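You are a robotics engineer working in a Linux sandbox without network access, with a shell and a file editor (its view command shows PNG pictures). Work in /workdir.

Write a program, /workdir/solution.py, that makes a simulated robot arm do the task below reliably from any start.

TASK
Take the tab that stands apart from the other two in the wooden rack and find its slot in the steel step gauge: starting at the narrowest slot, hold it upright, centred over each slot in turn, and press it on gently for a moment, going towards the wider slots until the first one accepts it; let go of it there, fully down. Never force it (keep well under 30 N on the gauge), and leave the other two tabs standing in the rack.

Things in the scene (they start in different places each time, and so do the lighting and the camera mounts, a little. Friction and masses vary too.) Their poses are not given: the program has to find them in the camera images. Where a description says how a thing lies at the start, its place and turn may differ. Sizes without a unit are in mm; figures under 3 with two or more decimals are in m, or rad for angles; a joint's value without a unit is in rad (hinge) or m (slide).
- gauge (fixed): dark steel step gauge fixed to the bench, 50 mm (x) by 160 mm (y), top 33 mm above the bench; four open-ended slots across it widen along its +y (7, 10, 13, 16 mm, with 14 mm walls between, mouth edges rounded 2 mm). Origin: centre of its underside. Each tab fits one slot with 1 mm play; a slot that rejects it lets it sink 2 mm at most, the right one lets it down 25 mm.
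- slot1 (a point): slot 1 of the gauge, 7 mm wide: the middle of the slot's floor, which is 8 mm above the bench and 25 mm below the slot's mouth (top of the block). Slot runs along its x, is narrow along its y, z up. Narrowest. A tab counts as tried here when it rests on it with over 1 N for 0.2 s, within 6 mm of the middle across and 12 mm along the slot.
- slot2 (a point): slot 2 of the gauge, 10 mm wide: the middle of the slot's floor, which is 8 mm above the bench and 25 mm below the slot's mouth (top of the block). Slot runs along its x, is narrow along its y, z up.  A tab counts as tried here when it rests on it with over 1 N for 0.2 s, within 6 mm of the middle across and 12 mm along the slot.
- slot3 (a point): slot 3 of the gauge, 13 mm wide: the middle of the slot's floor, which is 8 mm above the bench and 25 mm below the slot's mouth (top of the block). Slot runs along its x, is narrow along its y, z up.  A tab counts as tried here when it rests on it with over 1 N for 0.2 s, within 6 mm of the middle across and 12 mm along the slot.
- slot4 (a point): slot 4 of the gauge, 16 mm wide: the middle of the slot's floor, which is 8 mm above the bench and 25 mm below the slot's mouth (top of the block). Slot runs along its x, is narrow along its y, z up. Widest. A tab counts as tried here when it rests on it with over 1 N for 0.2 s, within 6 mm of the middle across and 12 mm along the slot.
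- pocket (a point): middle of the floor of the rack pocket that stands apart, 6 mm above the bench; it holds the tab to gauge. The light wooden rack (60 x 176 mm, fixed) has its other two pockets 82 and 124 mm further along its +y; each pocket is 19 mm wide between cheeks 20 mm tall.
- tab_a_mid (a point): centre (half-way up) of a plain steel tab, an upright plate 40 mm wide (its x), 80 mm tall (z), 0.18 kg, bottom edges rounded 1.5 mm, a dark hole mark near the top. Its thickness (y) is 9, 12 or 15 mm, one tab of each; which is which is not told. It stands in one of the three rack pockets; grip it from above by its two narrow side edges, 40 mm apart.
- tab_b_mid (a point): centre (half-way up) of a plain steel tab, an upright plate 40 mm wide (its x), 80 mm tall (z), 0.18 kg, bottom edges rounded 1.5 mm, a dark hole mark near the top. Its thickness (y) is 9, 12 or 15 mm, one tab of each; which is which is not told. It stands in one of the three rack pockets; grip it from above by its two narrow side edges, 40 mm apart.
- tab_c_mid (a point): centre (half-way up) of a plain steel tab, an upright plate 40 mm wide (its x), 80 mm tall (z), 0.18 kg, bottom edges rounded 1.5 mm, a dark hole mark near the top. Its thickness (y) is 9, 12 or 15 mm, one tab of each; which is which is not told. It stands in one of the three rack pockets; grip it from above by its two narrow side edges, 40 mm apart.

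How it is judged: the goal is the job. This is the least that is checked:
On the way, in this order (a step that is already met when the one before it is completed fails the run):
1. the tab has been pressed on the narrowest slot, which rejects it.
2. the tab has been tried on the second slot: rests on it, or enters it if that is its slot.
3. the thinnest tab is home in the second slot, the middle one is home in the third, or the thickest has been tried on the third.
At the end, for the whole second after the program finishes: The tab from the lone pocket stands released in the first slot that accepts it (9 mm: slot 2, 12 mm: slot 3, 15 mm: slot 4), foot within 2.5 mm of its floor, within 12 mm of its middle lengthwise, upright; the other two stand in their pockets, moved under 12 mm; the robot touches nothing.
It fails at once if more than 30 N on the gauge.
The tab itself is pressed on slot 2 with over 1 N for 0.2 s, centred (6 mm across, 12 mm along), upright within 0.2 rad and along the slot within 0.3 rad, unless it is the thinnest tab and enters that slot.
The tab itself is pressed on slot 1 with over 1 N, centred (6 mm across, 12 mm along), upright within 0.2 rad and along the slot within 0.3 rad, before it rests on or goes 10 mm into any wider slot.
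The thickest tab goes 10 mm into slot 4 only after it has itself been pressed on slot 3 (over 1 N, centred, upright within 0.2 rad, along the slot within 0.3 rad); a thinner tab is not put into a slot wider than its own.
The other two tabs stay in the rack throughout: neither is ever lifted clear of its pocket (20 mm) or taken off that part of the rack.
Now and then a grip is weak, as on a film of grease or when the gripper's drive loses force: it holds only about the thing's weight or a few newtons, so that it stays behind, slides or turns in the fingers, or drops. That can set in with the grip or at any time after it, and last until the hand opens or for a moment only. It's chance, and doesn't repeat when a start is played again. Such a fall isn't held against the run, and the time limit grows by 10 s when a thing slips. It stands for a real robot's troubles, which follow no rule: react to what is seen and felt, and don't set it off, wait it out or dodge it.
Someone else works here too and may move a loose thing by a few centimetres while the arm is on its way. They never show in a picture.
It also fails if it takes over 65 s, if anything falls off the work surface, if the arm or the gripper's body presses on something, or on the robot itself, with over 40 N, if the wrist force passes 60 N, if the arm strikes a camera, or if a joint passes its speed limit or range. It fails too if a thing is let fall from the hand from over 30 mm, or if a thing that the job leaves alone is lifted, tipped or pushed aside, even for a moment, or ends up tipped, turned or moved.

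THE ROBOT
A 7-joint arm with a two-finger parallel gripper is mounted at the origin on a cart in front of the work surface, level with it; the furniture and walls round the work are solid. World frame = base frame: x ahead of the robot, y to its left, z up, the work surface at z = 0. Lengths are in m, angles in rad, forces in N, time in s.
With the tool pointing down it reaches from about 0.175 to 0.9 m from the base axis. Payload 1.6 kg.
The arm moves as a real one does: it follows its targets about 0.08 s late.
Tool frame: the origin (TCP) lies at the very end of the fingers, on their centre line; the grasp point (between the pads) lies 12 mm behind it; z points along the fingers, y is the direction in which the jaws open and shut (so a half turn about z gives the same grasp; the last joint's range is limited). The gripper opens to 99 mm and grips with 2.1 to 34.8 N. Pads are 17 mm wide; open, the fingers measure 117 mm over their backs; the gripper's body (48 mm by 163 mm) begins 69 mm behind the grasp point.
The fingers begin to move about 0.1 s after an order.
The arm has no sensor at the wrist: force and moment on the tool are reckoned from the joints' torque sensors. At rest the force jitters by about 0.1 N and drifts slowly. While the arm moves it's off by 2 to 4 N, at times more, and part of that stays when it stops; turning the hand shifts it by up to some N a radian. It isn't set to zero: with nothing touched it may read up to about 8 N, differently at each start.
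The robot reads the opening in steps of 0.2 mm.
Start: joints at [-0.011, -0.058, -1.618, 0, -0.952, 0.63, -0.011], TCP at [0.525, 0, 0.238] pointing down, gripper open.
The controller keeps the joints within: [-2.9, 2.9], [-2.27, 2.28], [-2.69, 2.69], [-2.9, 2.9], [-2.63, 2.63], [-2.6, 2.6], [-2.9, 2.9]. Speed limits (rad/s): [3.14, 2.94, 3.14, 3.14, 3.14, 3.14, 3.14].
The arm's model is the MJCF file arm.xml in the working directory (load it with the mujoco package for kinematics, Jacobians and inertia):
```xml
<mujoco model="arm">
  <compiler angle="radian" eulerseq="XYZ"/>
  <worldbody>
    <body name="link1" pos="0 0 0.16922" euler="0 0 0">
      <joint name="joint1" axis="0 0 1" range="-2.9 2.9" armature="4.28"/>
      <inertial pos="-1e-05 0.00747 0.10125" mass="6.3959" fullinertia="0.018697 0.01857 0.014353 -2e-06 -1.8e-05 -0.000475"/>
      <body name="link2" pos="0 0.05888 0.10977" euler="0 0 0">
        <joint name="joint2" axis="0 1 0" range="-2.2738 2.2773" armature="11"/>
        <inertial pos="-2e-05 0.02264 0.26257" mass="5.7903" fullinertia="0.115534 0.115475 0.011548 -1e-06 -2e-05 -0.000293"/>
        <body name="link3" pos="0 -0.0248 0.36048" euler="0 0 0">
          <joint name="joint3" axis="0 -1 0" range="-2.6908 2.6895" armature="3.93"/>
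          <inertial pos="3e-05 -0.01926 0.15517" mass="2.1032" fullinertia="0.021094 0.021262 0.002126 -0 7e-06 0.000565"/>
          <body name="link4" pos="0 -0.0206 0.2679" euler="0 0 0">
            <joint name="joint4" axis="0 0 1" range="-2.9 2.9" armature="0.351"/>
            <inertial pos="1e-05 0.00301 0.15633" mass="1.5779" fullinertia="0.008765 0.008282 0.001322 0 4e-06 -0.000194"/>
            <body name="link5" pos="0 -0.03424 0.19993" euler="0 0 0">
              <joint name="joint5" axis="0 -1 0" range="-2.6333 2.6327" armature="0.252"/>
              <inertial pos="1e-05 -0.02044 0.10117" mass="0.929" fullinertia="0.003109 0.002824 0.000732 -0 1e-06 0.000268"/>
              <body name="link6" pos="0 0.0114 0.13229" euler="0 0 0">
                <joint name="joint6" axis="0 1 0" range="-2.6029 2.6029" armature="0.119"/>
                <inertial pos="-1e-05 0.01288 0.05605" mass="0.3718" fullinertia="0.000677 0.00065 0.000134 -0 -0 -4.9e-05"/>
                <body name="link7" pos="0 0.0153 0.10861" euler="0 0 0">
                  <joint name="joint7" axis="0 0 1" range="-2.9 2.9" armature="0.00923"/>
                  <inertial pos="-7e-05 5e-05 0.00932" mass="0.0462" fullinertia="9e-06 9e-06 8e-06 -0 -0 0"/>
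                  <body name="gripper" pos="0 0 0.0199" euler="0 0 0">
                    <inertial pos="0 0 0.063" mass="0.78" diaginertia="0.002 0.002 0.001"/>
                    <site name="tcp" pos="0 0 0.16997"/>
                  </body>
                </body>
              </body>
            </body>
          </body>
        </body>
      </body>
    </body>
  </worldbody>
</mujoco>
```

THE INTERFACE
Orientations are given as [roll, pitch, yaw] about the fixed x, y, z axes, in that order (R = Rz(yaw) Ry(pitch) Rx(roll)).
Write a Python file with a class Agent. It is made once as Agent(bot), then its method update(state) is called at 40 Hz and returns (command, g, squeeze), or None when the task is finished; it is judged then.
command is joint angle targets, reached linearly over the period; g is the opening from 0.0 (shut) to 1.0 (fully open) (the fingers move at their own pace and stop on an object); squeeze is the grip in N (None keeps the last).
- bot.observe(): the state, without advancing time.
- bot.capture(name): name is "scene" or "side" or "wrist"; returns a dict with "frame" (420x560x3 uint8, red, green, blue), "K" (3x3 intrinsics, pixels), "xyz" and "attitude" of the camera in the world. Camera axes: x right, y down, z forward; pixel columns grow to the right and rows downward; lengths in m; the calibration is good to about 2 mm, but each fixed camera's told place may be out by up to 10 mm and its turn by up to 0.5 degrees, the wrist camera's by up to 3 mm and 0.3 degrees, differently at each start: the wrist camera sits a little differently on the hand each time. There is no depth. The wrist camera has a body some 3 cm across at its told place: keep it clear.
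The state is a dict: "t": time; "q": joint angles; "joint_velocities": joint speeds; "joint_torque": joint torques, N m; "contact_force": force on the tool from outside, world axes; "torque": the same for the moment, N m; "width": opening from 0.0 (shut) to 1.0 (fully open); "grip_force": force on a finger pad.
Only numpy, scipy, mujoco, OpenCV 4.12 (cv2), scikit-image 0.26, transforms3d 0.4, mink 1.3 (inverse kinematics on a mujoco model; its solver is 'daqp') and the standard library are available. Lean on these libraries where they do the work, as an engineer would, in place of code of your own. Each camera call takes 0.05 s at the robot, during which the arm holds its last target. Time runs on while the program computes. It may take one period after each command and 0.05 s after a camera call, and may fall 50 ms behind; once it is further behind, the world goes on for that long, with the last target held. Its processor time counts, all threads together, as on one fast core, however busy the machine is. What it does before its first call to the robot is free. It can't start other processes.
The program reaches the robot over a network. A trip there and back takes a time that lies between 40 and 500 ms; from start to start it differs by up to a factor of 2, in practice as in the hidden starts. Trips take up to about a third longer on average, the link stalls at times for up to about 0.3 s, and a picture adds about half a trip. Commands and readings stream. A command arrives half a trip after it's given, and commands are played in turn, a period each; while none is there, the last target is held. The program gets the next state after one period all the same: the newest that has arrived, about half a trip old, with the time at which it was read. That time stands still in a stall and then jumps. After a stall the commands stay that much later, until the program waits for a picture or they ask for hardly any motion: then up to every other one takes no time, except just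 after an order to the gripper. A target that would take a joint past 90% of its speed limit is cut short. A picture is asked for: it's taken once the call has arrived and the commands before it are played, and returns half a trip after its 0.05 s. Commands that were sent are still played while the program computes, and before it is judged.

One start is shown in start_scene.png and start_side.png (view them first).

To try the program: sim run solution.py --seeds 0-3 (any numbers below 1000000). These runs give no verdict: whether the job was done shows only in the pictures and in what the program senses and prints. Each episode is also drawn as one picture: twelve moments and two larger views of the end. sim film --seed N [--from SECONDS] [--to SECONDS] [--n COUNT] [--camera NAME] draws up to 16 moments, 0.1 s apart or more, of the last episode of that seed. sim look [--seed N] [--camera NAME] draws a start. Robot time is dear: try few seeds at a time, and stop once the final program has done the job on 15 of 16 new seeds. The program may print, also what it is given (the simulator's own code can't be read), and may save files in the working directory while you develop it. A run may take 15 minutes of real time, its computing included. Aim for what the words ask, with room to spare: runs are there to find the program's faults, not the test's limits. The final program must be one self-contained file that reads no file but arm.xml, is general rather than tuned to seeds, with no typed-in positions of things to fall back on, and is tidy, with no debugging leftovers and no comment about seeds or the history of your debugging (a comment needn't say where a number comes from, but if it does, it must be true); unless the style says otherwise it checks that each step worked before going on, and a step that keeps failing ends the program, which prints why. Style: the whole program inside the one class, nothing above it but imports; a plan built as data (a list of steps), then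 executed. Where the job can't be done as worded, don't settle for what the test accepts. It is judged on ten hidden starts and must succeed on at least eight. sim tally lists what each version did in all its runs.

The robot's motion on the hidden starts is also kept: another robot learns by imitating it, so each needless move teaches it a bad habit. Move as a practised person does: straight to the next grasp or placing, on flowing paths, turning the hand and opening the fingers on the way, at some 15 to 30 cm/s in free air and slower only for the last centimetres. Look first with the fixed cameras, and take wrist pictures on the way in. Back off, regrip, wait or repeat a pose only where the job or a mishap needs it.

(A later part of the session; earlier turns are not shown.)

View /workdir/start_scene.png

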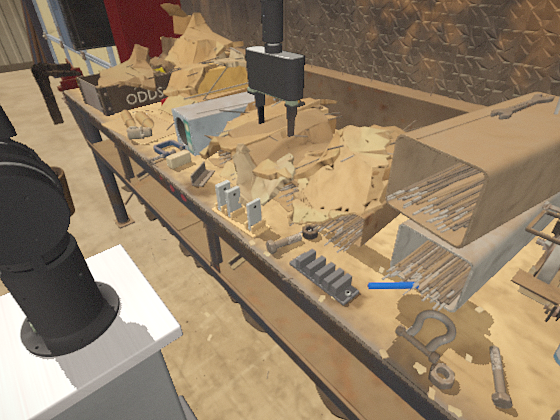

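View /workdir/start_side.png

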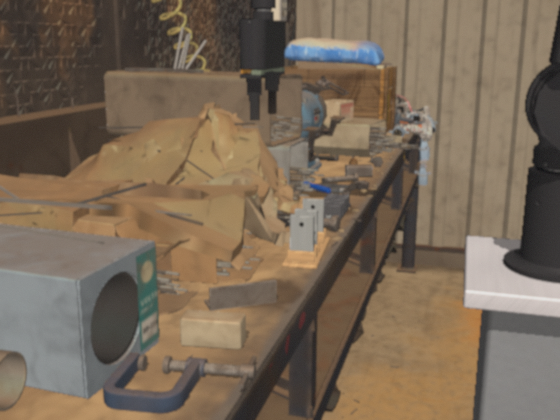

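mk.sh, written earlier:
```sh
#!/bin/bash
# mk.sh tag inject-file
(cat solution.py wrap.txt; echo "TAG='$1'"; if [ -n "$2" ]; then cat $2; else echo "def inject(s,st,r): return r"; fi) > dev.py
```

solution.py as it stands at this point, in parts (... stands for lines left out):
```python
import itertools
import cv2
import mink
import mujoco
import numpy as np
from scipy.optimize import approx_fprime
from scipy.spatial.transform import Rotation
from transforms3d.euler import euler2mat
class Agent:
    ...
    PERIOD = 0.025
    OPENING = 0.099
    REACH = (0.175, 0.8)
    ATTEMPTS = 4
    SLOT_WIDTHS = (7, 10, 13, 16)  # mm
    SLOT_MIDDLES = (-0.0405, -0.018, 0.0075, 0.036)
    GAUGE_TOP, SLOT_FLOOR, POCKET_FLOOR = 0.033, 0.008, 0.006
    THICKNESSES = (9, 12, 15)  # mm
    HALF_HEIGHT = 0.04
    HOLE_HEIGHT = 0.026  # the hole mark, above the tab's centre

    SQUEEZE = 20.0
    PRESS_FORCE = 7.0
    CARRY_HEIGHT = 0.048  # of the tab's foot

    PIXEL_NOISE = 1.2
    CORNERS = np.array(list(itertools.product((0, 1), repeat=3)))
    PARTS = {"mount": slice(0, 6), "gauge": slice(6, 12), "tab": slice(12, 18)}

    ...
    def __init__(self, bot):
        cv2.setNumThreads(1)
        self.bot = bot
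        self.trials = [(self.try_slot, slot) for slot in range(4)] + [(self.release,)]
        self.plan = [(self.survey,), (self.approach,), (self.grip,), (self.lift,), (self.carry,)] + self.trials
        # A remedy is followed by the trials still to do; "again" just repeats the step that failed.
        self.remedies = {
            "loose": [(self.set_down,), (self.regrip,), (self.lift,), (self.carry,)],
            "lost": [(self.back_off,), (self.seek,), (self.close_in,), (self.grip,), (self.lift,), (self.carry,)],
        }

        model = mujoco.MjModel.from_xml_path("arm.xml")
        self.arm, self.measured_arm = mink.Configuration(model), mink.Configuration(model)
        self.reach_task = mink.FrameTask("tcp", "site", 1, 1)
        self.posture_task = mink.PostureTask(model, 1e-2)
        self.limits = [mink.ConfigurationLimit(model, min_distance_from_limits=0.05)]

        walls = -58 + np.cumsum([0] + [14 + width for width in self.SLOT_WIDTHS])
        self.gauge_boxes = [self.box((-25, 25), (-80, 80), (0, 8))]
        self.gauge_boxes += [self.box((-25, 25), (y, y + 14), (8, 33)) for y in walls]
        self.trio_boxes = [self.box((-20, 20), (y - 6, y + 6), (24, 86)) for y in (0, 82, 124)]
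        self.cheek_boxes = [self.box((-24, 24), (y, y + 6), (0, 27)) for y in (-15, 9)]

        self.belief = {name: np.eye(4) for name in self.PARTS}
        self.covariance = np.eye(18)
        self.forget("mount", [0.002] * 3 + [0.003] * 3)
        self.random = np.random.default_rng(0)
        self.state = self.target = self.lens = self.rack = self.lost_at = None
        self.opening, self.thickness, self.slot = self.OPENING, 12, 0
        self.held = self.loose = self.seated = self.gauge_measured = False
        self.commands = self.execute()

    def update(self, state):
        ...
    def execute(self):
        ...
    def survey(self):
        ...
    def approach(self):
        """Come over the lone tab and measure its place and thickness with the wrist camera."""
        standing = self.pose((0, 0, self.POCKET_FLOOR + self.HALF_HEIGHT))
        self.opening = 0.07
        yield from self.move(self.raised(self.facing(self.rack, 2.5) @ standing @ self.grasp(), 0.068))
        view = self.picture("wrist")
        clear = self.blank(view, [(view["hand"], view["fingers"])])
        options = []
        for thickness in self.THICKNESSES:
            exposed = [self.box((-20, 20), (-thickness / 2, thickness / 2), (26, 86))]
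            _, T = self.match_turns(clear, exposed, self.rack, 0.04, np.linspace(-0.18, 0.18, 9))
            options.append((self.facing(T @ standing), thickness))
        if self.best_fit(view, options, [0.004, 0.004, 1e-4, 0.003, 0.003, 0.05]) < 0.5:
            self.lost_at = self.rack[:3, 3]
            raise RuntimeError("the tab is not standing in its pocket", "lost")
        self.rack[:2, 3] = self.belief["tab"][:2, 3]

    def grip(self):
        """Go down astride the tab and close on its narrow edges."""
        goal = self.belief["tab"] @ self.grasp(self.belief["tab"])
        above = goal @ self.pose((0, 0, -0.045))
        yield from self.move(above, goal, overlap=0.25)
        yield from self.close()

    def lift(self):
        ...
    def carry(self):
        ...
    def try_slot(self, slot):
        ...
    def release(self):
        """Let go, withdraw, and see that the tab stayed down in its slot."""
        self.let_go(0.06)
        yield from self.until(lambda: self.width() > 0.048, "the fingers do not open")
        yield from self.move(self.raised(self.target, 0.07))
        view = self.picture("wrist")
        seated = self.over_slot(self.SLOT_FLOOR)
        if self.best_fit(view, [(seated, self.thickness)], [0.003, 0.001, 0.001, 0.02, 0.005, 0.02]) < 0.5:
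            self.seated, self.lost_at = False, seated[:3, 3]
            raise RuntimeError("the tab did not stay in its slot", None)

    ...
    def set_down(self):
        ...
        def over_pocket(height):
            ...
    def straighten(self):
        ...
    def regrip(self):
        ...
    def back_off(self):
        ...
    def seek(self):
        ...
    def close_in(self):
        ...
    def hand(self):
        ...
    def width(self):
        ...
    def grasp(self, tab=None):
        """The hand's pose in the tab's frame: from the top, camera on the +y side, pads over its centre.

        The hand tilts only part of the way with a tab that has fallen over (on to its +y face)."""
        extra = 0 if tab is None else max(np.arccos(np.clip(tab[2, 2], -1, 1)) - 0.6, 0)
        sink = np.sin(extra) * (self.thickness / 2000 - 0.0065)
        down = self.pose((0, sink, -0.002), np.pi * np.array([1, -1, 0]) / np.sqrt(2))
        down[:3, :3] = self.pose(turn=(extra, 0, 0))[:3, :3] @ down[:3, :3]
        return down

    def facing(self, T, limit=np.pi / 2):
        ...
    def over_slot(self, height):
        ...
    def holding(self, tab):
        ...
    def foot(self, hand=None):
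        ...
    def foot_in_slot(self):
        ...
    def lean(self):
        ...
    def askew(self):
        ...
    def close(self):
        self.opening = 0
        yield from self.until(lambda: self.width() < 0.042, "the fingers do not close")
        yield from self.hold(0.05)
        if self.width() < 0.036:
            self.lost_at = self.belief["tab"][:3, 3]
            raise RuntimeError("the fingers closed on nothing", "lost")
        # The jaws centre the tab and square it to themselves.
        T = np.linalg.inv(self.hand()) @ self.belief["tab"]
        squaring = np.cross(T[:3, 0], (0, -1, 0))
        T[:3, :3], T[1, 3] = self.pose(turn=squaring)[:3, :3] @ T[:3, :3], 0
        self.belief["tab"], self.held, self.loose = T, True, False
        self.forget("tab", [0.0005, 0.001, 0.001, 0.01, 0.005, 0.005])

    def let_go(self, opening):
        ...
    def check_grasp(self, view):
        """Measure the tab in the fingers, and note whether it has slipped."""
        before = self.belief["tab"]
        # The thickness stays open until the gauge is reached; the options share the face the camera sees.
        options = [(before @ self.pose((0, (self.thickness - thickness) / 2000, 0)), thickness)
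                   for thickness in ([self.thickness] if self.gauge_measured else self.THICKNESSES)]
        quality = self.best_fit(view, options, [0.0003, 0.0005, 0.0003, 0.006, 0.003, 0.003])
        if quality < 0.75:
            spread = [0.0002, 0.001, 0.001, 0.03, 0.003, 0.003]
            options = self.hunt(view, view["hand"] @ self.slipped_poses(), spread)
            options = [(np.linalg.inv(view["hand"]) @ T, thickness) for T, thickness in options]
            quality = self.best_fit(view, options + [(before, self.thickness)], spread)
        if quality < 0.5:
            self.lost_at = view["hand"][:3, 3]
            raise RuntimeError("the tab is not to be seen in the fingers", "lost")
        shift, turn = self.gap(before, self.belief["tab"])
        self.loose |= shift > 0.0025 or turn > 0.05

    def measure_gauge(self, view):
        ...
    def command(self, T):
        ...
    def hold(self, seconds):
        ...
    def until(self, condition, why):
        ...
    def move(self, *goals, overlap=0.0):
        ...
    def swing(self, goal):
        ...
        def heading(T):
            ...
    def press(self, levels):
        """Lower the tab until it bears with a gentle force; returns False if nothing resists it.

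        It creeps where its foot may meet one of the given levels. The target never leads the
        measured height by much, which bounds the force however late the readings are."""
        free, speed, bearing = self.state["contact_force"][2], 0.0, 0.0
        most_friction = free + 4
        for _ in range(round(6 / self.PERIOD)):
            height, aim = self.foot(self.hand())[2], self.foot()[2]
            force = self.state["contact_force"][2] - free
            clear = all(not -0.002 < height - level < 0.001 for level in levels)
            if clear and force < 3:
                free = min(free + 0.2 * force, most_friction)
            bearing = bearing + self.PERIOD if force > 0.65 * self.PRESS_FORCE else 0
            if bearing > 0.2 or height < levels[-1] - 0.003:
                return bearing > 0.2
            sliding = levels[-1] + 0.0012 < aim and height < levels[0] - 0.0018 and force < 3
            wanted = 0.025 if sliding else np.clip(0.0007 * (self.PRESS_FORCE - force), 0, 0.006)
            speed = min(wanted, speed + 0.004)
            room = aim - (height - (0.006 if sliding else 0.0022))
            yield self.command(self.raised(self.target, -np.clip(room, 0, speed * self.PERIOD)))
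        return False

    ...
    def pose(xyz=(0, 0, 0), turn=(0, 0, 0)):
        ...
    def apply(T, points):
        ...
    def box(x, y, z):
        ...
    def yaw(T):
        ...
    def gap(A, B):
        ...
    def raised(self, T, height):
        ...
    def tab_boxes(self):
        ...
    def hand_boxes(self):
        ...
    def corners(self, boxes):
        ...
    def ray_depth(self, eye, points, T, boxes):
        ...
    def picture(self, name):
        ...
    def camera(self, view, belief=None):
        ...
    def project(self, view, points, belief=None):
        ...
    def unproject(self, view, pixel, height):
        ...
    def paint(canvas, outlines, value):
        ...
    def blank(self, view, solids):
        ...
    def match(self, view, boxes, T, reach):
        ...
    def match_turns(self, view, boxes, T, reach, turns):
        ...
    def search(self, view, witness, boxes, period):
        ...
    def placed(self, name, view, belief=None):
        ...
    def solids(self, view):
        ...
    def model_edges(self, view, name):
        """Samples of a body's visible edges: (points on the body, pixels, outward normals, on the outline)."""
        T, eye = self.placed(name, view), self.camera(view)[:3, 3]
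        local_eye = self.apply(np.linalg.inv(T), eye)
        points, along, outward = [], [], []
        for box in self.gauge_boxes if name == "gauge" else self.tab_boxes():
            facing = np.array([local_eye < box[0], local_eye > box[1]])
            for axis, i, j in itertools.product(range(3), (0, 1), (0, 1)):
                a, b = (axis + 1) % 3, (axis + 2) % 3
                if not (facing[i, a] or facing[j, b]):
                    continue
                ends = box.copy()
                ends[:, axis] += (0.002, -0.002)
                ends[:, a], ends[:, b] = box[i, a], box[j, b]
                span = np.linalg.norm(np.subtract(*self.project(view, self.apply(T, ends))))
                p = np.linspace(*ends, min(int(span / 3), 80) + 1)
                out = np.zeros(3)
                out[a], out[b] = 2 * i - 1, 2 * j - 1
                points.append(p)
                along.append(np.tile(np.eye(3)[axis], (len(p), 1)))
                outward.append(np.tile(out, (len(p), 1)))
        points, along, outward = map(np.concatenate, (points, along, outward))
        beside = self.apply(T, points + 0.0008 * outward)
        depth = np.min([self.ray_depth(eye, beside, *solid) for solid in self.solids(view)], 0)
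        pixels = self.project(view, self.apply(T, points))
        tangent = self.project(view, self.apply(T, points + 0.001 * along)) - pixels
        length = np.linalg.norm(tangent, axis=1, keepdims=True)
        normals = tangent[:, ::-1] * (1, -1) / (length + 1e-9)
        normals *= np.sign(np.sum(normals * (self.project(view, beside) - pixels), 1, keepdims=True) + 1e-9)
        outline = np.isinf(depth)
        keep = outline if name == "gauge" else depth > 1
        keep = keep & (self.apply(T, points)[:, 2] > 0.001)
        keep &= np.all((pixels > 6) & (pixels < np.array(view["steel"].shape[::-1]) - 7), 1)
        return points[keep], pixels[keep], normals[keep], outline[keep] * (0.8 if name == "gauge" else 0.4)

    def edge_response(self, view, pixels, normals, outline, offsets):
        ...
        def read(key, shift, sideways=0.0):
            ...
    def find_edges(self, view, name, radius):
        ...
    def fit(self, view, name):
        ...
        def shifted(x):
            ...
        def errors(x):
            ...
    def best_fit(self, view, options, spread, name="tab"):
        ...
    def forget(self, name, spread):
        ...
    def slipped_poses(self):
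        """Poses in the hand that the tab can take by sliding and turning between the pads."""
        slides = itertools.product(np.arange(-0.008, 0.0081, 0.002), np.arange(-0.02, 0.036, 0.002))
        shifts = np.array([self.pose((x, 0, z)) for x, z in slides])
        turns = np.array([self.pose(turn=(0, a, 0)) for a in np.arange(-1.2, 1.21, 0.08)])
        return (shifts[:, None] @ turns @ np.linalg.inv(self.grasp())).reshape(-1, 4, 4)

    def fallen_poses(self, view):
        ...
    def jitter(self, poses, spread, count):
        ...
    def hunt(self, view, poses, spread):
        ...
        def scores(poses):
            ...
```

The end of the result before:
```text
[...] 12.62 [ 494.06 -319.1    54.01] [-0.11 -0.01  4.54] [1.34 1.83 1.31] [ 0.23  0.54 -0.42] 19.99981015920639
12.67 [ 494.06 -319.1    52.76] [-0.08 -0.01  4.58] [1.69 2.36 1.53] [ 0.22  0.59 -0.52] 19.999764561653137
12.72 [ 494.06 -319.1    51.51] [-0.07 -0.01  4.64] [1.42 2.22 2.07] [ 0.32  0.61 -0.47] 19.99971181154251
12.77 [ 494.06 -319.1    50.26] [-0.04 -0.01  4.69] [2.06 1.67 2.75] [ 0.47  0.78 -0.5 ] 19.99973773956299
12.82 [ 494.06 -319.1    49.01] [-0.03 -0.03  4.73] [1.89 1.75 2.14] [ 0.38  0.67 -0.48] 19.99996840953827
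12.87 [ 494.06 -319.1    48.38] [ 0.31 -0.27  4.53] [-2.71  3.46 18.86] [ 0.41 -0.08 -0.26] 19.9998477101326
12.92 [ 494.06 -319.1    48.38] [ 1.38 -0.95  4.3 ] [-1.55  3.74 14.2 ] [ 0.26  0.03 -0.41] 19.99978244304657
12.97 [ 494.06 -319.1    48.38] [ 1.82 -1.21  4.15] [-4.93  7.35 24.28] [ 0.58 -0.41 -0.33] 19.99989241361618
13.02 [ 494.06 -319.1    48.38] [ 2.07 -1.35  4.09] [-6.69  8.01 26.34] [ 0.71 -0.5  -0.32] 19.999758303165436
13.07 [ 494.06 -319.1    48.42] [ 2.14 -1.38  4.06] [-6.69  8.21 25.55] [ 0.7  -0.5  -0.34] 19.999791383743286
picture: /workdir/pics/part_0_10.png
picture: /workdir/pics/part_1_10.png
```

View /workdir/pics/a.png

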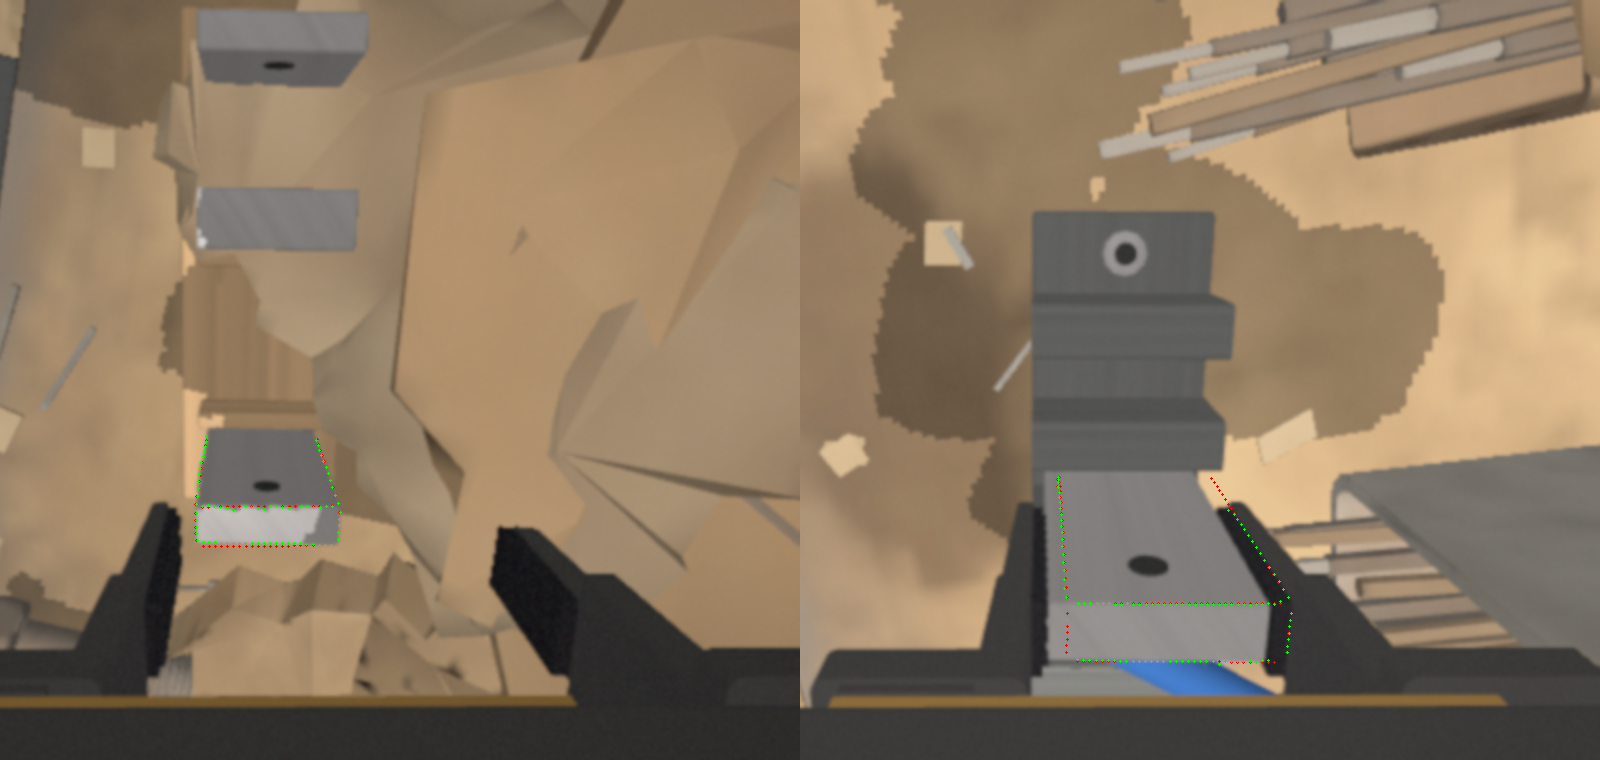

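```bash
cd /workdir; python - <<'E'
s=open('solution.py').read()
def rep(a,b):
    global s
    assert s.count(a)==1,a
    s=s.replace(a,b)
rep('''    SQUEEZE = 20.0
''','''    GRIP_HEIGHT = 0.014  # of the fingertips above the tab's centre; keeps the gripper's body over the clutter
    SQUEEZE = 20.0
''')
rep("self.grasp(), 0.068))","self.grasp(), 0.052))")
rep("(0, 0, -0.045)","(0, 0, -0.036)")
rep("self.raised(self.target, 0.07))\n        view","self.raised(self.target, 0.055))\n        view")
rep("self.pose((0, sink, -0.002), np.pi","self.pose((0, sink, self.GRIP_HEIGHT * np.cos(extra)), np.pi")
rep("from the top, camera on the +y side, pads over its centre.","from the top, with the camera on the +y side.")
rep('''        # The thickness stays open until the gauge is reached; the options share the face the camera sees.
''','''        steady = [0.0003, 0.0005, 0.0003, 0.006, 0.003, 0.003]
        if self.fresh_grip:  # the jaws have centred the tab, but the camera may sit off to one side
            self.best_fit(view, [(before @ self.pose((x, 0, 0)), self.thickness) for x in (-0.0025, 0, 0.0025)], steady)
            before[1, 3], self.fresh_grip = self.belief["tab"][1, 3], False
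        # The thickness stays open until the gauge is reached; the options share the face the camera sees.
''')
rep('''        before = self.belief["tab"]
        steady''','''        before = self.belief["tab"].copy()
        steady''')
rep("quality = self.best_fit(view, options, [0.0003, 0.0005, 0.0003, 0.006, 0.003, 0.003])","quality = self.best_fit(view, options, steady)")
rep('''self.belief["tab"], self.held, self.loose = T, True, False
        self.forget("tab", [0.0005, 0.001, 0.001, 0.01, 0.005, 0.005])
''','''self.belief["tab"], self.held, self.fresh_grip, self.loose = T, True, True, False
''')
rep("self.held = self.loose = self.seated","self.held = self.fresh_grip = self.loose = self.seated")
rep('''np.arange(-0.02, 0.036, 0.002))
        shifts = np.array([self.pose((x, 0, z)) for x, z in slides])''','''np.arange(-0.03, 0.024, 0.002))
        shifts = np.array([self.pose((x, self.belief["tab"][1, 3], z)) for x, z in slides])''')
rep('''        beside = self.apply(T, points + 0.0008 * outward)
''','''        if name == "tab":  # the rounded edges of its foot show a little inside the box
            points = points - 0.0004 * outward * ((outward[:, 1] != 0) & (outward[:, 2] < 0))[:, None]
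        beside = self.apply(T, points + 0.001 * outward)
''')
rep('''height < levels[0] - 0.0018 and force < 3
            wanted = 0.025 if sliding''','''height < levels[0] - 0.0018 and force < 4
            wanted = 0.022 if sliding''')
rep("(0.006 if sliding else 0.0022)","(0.005 if sliding else 0.0022)")
rep('''            yield self.command(self.raised(self.target, -np.clip(room, 0, speed * self.PERIOD)))
''','''            drop = np.clip(room, 0, speed * self.PERIOD)
            if force > 2 * self.PRESS_FORCE:
                drop = min(aim - (height - 0.001), 0)
            yield self.command(self.raised(self.target, -drop))
''')
open('solution.py','w').write(s)
E
mv data/r* old; ./mk.sh n; sim run dev.py --seeds 10,15-19
```

```text
seed 10: ran (16.31 s, 0.5 s of it while the program computed)
  peaks (forces smoothed over 0.04 s; joint_speed as a share of its limit): {'wrist_N': 7.46, 'joint_speed': 0.67}
  printed:
       2.7 fit tab n=3 q=0.70 th=12 [490.56 -38.89  45.99  -0.09   0.03  13.53] [-0.25  0.32 -2.96]
       4.6 fit tab n=3 q=0.98 th=12 [-2.51  0.24 -0.38  0.61 -0.03 -0.02] [-0.03 -0.14 -3.28]
       4.6 fit tab n=3 q=0.98 th=12 [-2.51  0.25 -0.38  0.56 -0.03 -0.03] [-0.04 -0.44 -3.36]
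       6.5 fit tab n=3 q=1.00 th=12 [-2.54  0.27 -0.42  0.73 -0.03 -0.08] [-0.13 -0.53 -3.46]
       6.5 fit gauge n=2 q=0.93 th=12 [ 493.95 -326.28    0.01    0.      0.    -10.04] [-0.19 -0.55 -3.34]
       8.2 press True 1.0s df=8.5 [-0.4   0.44 32.3 ]
       8.4 fit tab n=1 q=0.99 th=12 [-2.5   0.16 -0.47  0.65 -0.05 -0.13] [-0.26 -0.57 -3.41]
    Slot 1 rejects the tab.
       10.0 press True 0.9s df=8.3 [-0.6   0.58 31.29]
       10.2 fit tab n=1 q=1.00 th=12 [-2.53  0.13 -0.49  0.58 -0.04 -0.17] [-0.31 -0.56 -3.43]
    Slot 2 rejects the tab.
       13.6 press True 2.6s df=9.2 [-0.21  0.1   7.48]
       13.8 fit tab n=1 q=0.97 th=12 [-2.54  0.12 -0.51  0.56 -0.02 -0.18] [-0.37 -0.58 -3.47]
    Slot 3 accepts the tab.
       14.9 fit tab n=1 q=1.00 th=12 [ 495.47 -318.91   47.56   -0.02    0.07  -10.04] [-0.42 -0.6  -3.53]
    Done: the 12 mm tab stands in slot 3.
seed 15: ran (15.81 s, 0.57 s of it while the program computed)
  peaks (forces smoothed over 0.04 s; joint_speed as a share of its limit): {'wrist_N': 8.05, 'joint_speed': 0.68}
  printed:
       2.7 fit tab n=3 q=0.95 th=12 [464.92 -25.67  46.     0.     0.01  11.35] [-0.02 -0.31 -0.48]
       4.6 fit tab n=3 q=0.99 th=12 [-0.08 -0.   -0.42  0.25  0.02 -0.  ] [ 2.72 -0.78 -1.13]
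       4.6 fit tab n=3 q=0.98 th=12 [-0.08  0.01 -0.4   0.24  0.02 -0.  ] [ 2.67 -0.92 -1.2 ]
       6.4 fit tab n=3 q=0.92 th=12 [-0.08 -0.01 -0.41  0.24  0.02 -0.03] [ 2.65 -0.93 -1.21]
       6.4 fit gauge n=2 q=0.93 th=12 [ 483.35 -278.65    0.02    0.      0.    -13.3 ] [ 2.58 -1.02 -0.93]
       7.8 press True 0.8s df=8.1 [-0.3   0.59 32.4 ]
       8.0 fit tab n=1 q=0.96 th=12 [-0.07 -0.07 -0.49  0.13 -0.01 -0.06] [ 2.57 -1.02 -0.95]
    Slot 1 rejects the tab.
       9.7 press True 0.9s df=8.9 [-0.57  0.55 31.31]
       9.8 fit tab n=1 q=0.97 th=12 [-0.08 -0.07 -0.55  0.05 -0.   -0.07] [ 2.55 -1.01 -1.  ]
    Slot 2 rejects the tab.
       13.2 press True 2.6s df=12.2 [-0.26  0.19  7.48]
       13.4 fit tab n=1 q=1.00 th=12 [-0.1  -0.08 -0.61  0.06  0.02 -0.09] [ 2.51 -1.03 -1.04]
    Slot 3 accepts the tab.
       14.5 fit tab n=1 q=0.93 th=12 [ 485.4  -271.59   47.49    0.19    0.    -13.47] [ 2.5  -1.05 -1.08]
    Done: the 12 mm tab stands in slot 3.
seed 16: ran (15.67 s, 0.58 s of it while the program computed)
  peaks (forces smoothed over 0.04 s; joint_speed as a share of its limit): {'wrist_N': 9.32, 'joint_speed': 0.6}
  printed:
       2.6 fit tab n=3 q=0.78 th=12 [484.24  65.07  46.    -0.     0.02  12.33] [ 0.15  0.61 -1.07]
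       4.5 fit tab n=3 q=0.99 th=12 [-2.45 -0.05 -0.39  0.07  0.02  0.05] [-1.42  0.29 -0.85]
       4.5 fit tab n=3 q=0.99 th=12 [-2.45 -0.05 -0.4   0.06  0.01  0.04] [-1.41  0.23 -0.86]
       6.2 fit tab n=3 q=0.98 th=12 [-2.46  0.03 -0.4   0.16  0.02  0.06] [-1.4   0.2  -0.84]
       6.2 fit gauge n=2 q=0.76 th=12 [ 470.19 -188.16    0.02    0.      0.     -4.86] [-1.35  0.21 -0.49]
       7.8 press True 0.9s df=9.7 [-0.57  0.63 32.51]
       7.9 fit tab n=1 q=0.98 th=12 [-2.46 -0.03 -0.46  0.06  0.02  0.08] [-1.36  0.19 -0.55]
    Slot 1 rejects the tab.
       9.5 press True 0.8s df=9.0 [-0.52  0.72 31.53]
       9.7 fit tab n=1 q=0.99 th=12 [-2.48 -0.08 -0.5  -0.03  0.02  0.09] [-1.38  0.19 -0.61]
    Slot 2 rejects the tab.
       13.1 press True 2.6s df=12.2 [-0.33  0.15  7.68]
       13.2 fit tab n=1 q=0.99 th=12 [-2.52 -0.04 -0.55 -0.04  0.05  0.09] [-1.44  0.16 -0.68]
    Slot 3 accepts the tab.
       14.3 fit tab n=1 q=0.97 th=12 [ 471.08 -181.02   47.75    0.29    0.03   -4.92] [-1.49  0.13 -0.74]
    Done: the 12 mm tab stands in slot 3.
seed 17: ran (14.68 s, 0.51 s of it while the program computed)
  peaks (forces smoothed over 0.04 s; joint_speed as a share of its limit): {'wrist_N': 9.04, 'joint_speed': 0.68}
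  printed:
       2.7 fit tab n=3 q=0.99 th=9 [472.1  -43.96  46.     0.06   0.01   1.67] [-0.04 -0.44  0.02]
       4.7 fit tab n=3 q=0.99 th=9 [-2.46  0.25 -0.43  0.24 -0.02 -0.01] [-1.41 -0.71 -0.51]
       4.7 fit tab n=3 q=0.99 th=9 [-2.46  0.25 -0.42  0.23 -0.01 -0.01] [-1.46 -0.87 -0.69]
       6.7 fit tab n=3 q=0.97 th=9 [-2.43  0.19 -0.45  0.17 -0.03 -0.03] [-1.5  -0.9  -0.82]
       6.7 fit gauge n=2 q=0.71 th=9 [ 502.36 -322.37    0.02    0.      0.     -4.2 ] [-1.41 -0.87 -0.38]
       8.2 press True 1.0s df=10.3 [-0.46  0.32 31.29]
       8.5 fit tab n=1 q=0.95 th=9 [-2.44  0.16 -0.54  0.06 -0.06 -0.04] [-1.44 -0.9  -0.48]
    Slot 1 rejects the tab.
       11.9 press True 2.7s df=10.6 [-0.27  0.2   7.45]
       12.2 fit tab n=1 q=0.94 th=9 [-2.47  0.16 -0.56  0.07 -0.04 -0.06] [-1.47 -0.91 -0.5 ]
    Slot 2 accepts the tab.
       13.3 fit tab n=1 q=0.97 th=9 [ 501.3  -340.37   47.88    0.09    0.01   -4.13] [-1.49 -0.93 -0.53]
    Done: the 9 mm tab stands in slot 2.
seed 18: ran (18.83 s, 0.66 s of it while the program computed)
  peaks (forces smoothed over 0.04 s; joint_speed as a share of its limit): {'wrist_N': 3.53, 'joint_speed': 0.59}
  printed:
       3.1 fit tab n=3 q=0.92 th=12 [468.11  84.44  46.    -0.01   0.02  16.8 ] [ 0.14  0.33 -0.39]
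       5.1 fit tab n=3 q=0.98 th=12 [-2.43 -0.11 -0.28  0.03  0.05 -0.  ] [-2.31 -0.   -0.42]
       5.1 fit tab n=3 q=0.98 th=12 [-2.42 -0.1  -0.29  0.04  0.05 -0.01] [-2.46 -0.06 -0.5 ]
       7.1 fit tab n=3 q=0.98 th=12 [-2.44 -0.02 -0.26  0.22  0.11  0.02] [-2.49 -0.11 -0.38]
       7.1 fit gauge n=2 q=0.94 th=12 [ 470.77 -275.19    0.01   -0.      0.    -12.35] [-2.42  0.02 -0.18]
    7.1 s, carry: the slot is further off than it seemed from afar
       8.1 fit tab n=1 q=1.00 th=12 [-2.46  0.01 -0.32  0.25  0.13  0.02] [-2.48  0.01 -0.22]
       9.7 press True 1.1s df=4.4 [-0.28  0.55 30.46]
       9.9 fit tab n=1 q=0.90 th=12 [-2.14 -1.06  0.15  0.79  0.2   0.  ] [-2.54 -0.4   0.06]
    Slot 1 rejects the tab.
       11.8 press True 1.2s df=6.5 [-0.33  0.23 30.21]
       12.0 fit tab n=1 q=0.90 th=12 [-1.92 -1.43  0.45  1.04  0.27 -0.01] [-2.59 -0.51  0.27]
    Slot 2 rejects the tab.
       16.1 press False 3.3s df=7.2 [-0.14  0.29  4.9 ]
       16.3 fit tab n=1 q=0.85 th=12 [-1.86 -1.73  0.61  0.93  0.3  -0.02] [-2.59 -0.5   0.36]
    Slot 3 accepts the tab.
       17.4 fit tab n=1 q=1.00 th=12 [ 471.56 -268.57   48.04    0.71   -0.03  -12.23] [-2.63 -0.53  0.3 ]
    Done: the 12 mm tab stands in slot 3.
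seed 19: ran (14.87 s, 0.59 s of it while the program computed)
  peaks (forces smoothed over 0.04 s; joint_speed as a share of its limit): {'wrist_N': 7.81, 'joint_speed': 0.52}
  printed:
       2.3 fit tab n=3 q=0.89 th=9 [424.1  109.29  46.    -0.01  -0.   -14.16] [-0.18 -0.05 -1.82]
       4.3 fit tab n=3 q=0.99 th=9 [-0.05 -0.2  -0.53  0.15  0.01 -0.04] [ 1.66 -0.67 -2.74]
       4.3 fit tab n=3 q=0.99 th=9 [-0.06 -0.17 -0.51  0.14  0.01 -0.03] [ 1.57 -0.82 -2.88]
       6.9 fit tab n=3 q=0.97 th=9 [-0.03 -0.14 -0.55  0.21  0.01 -0.05] [ 1.53 -0.85 -2.97]
       6.9 fit gauge n=2 q=0.94 th=9 [ 463.15 -292.67    0.03    0.     -0.    -13.09] [ 1.62 -0.93 -2.59]
       8.4 press True 0.9s df=8.0 [-0.62  0.8  31.34]
       8.6 fit tab n=1 q=0.98 th=9 [-0.04 -0.21 -0.69  0.05  0.01 -0.07] [ 1.58 -0.95 -2.69]
    Slot 1 rejects the tab.
       12.2 press True 2.8s df=12.0 [-0.36  0.19  7.51]
       12.4 fit tab n=1 q=0.99 th=9 [-0.04 -0.24 -0.79 -0.02  0.05 -0.09] [ 1.5  -0.99 -2.81]
    Slot 2 accepts the tab.
       13.5 fit tab n=1 q=0.99 th=9 [ 459.03 -310.88   48.04    0.6    -0.03  -13.07] [ 1.49 -1.02 -2.84]
    Done: the 9 mm tab stands in slot 2.
seed 10 drawn, picture: /workdir/pics/film_29_10.png
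seed 15 drawn, picture: /workdir/pics/film_29_15.png
seed 16 drawn, picture: /workdir/pics/film_29_16.png
seed 17 drawn, picture: /workdir/pics/film_29_17.png
seed 18 drawn, picture: /workdir/pics/film_29_18.png
seed 19 drawn, picture: /workdir/pics/film_29_19.png
6 run
```

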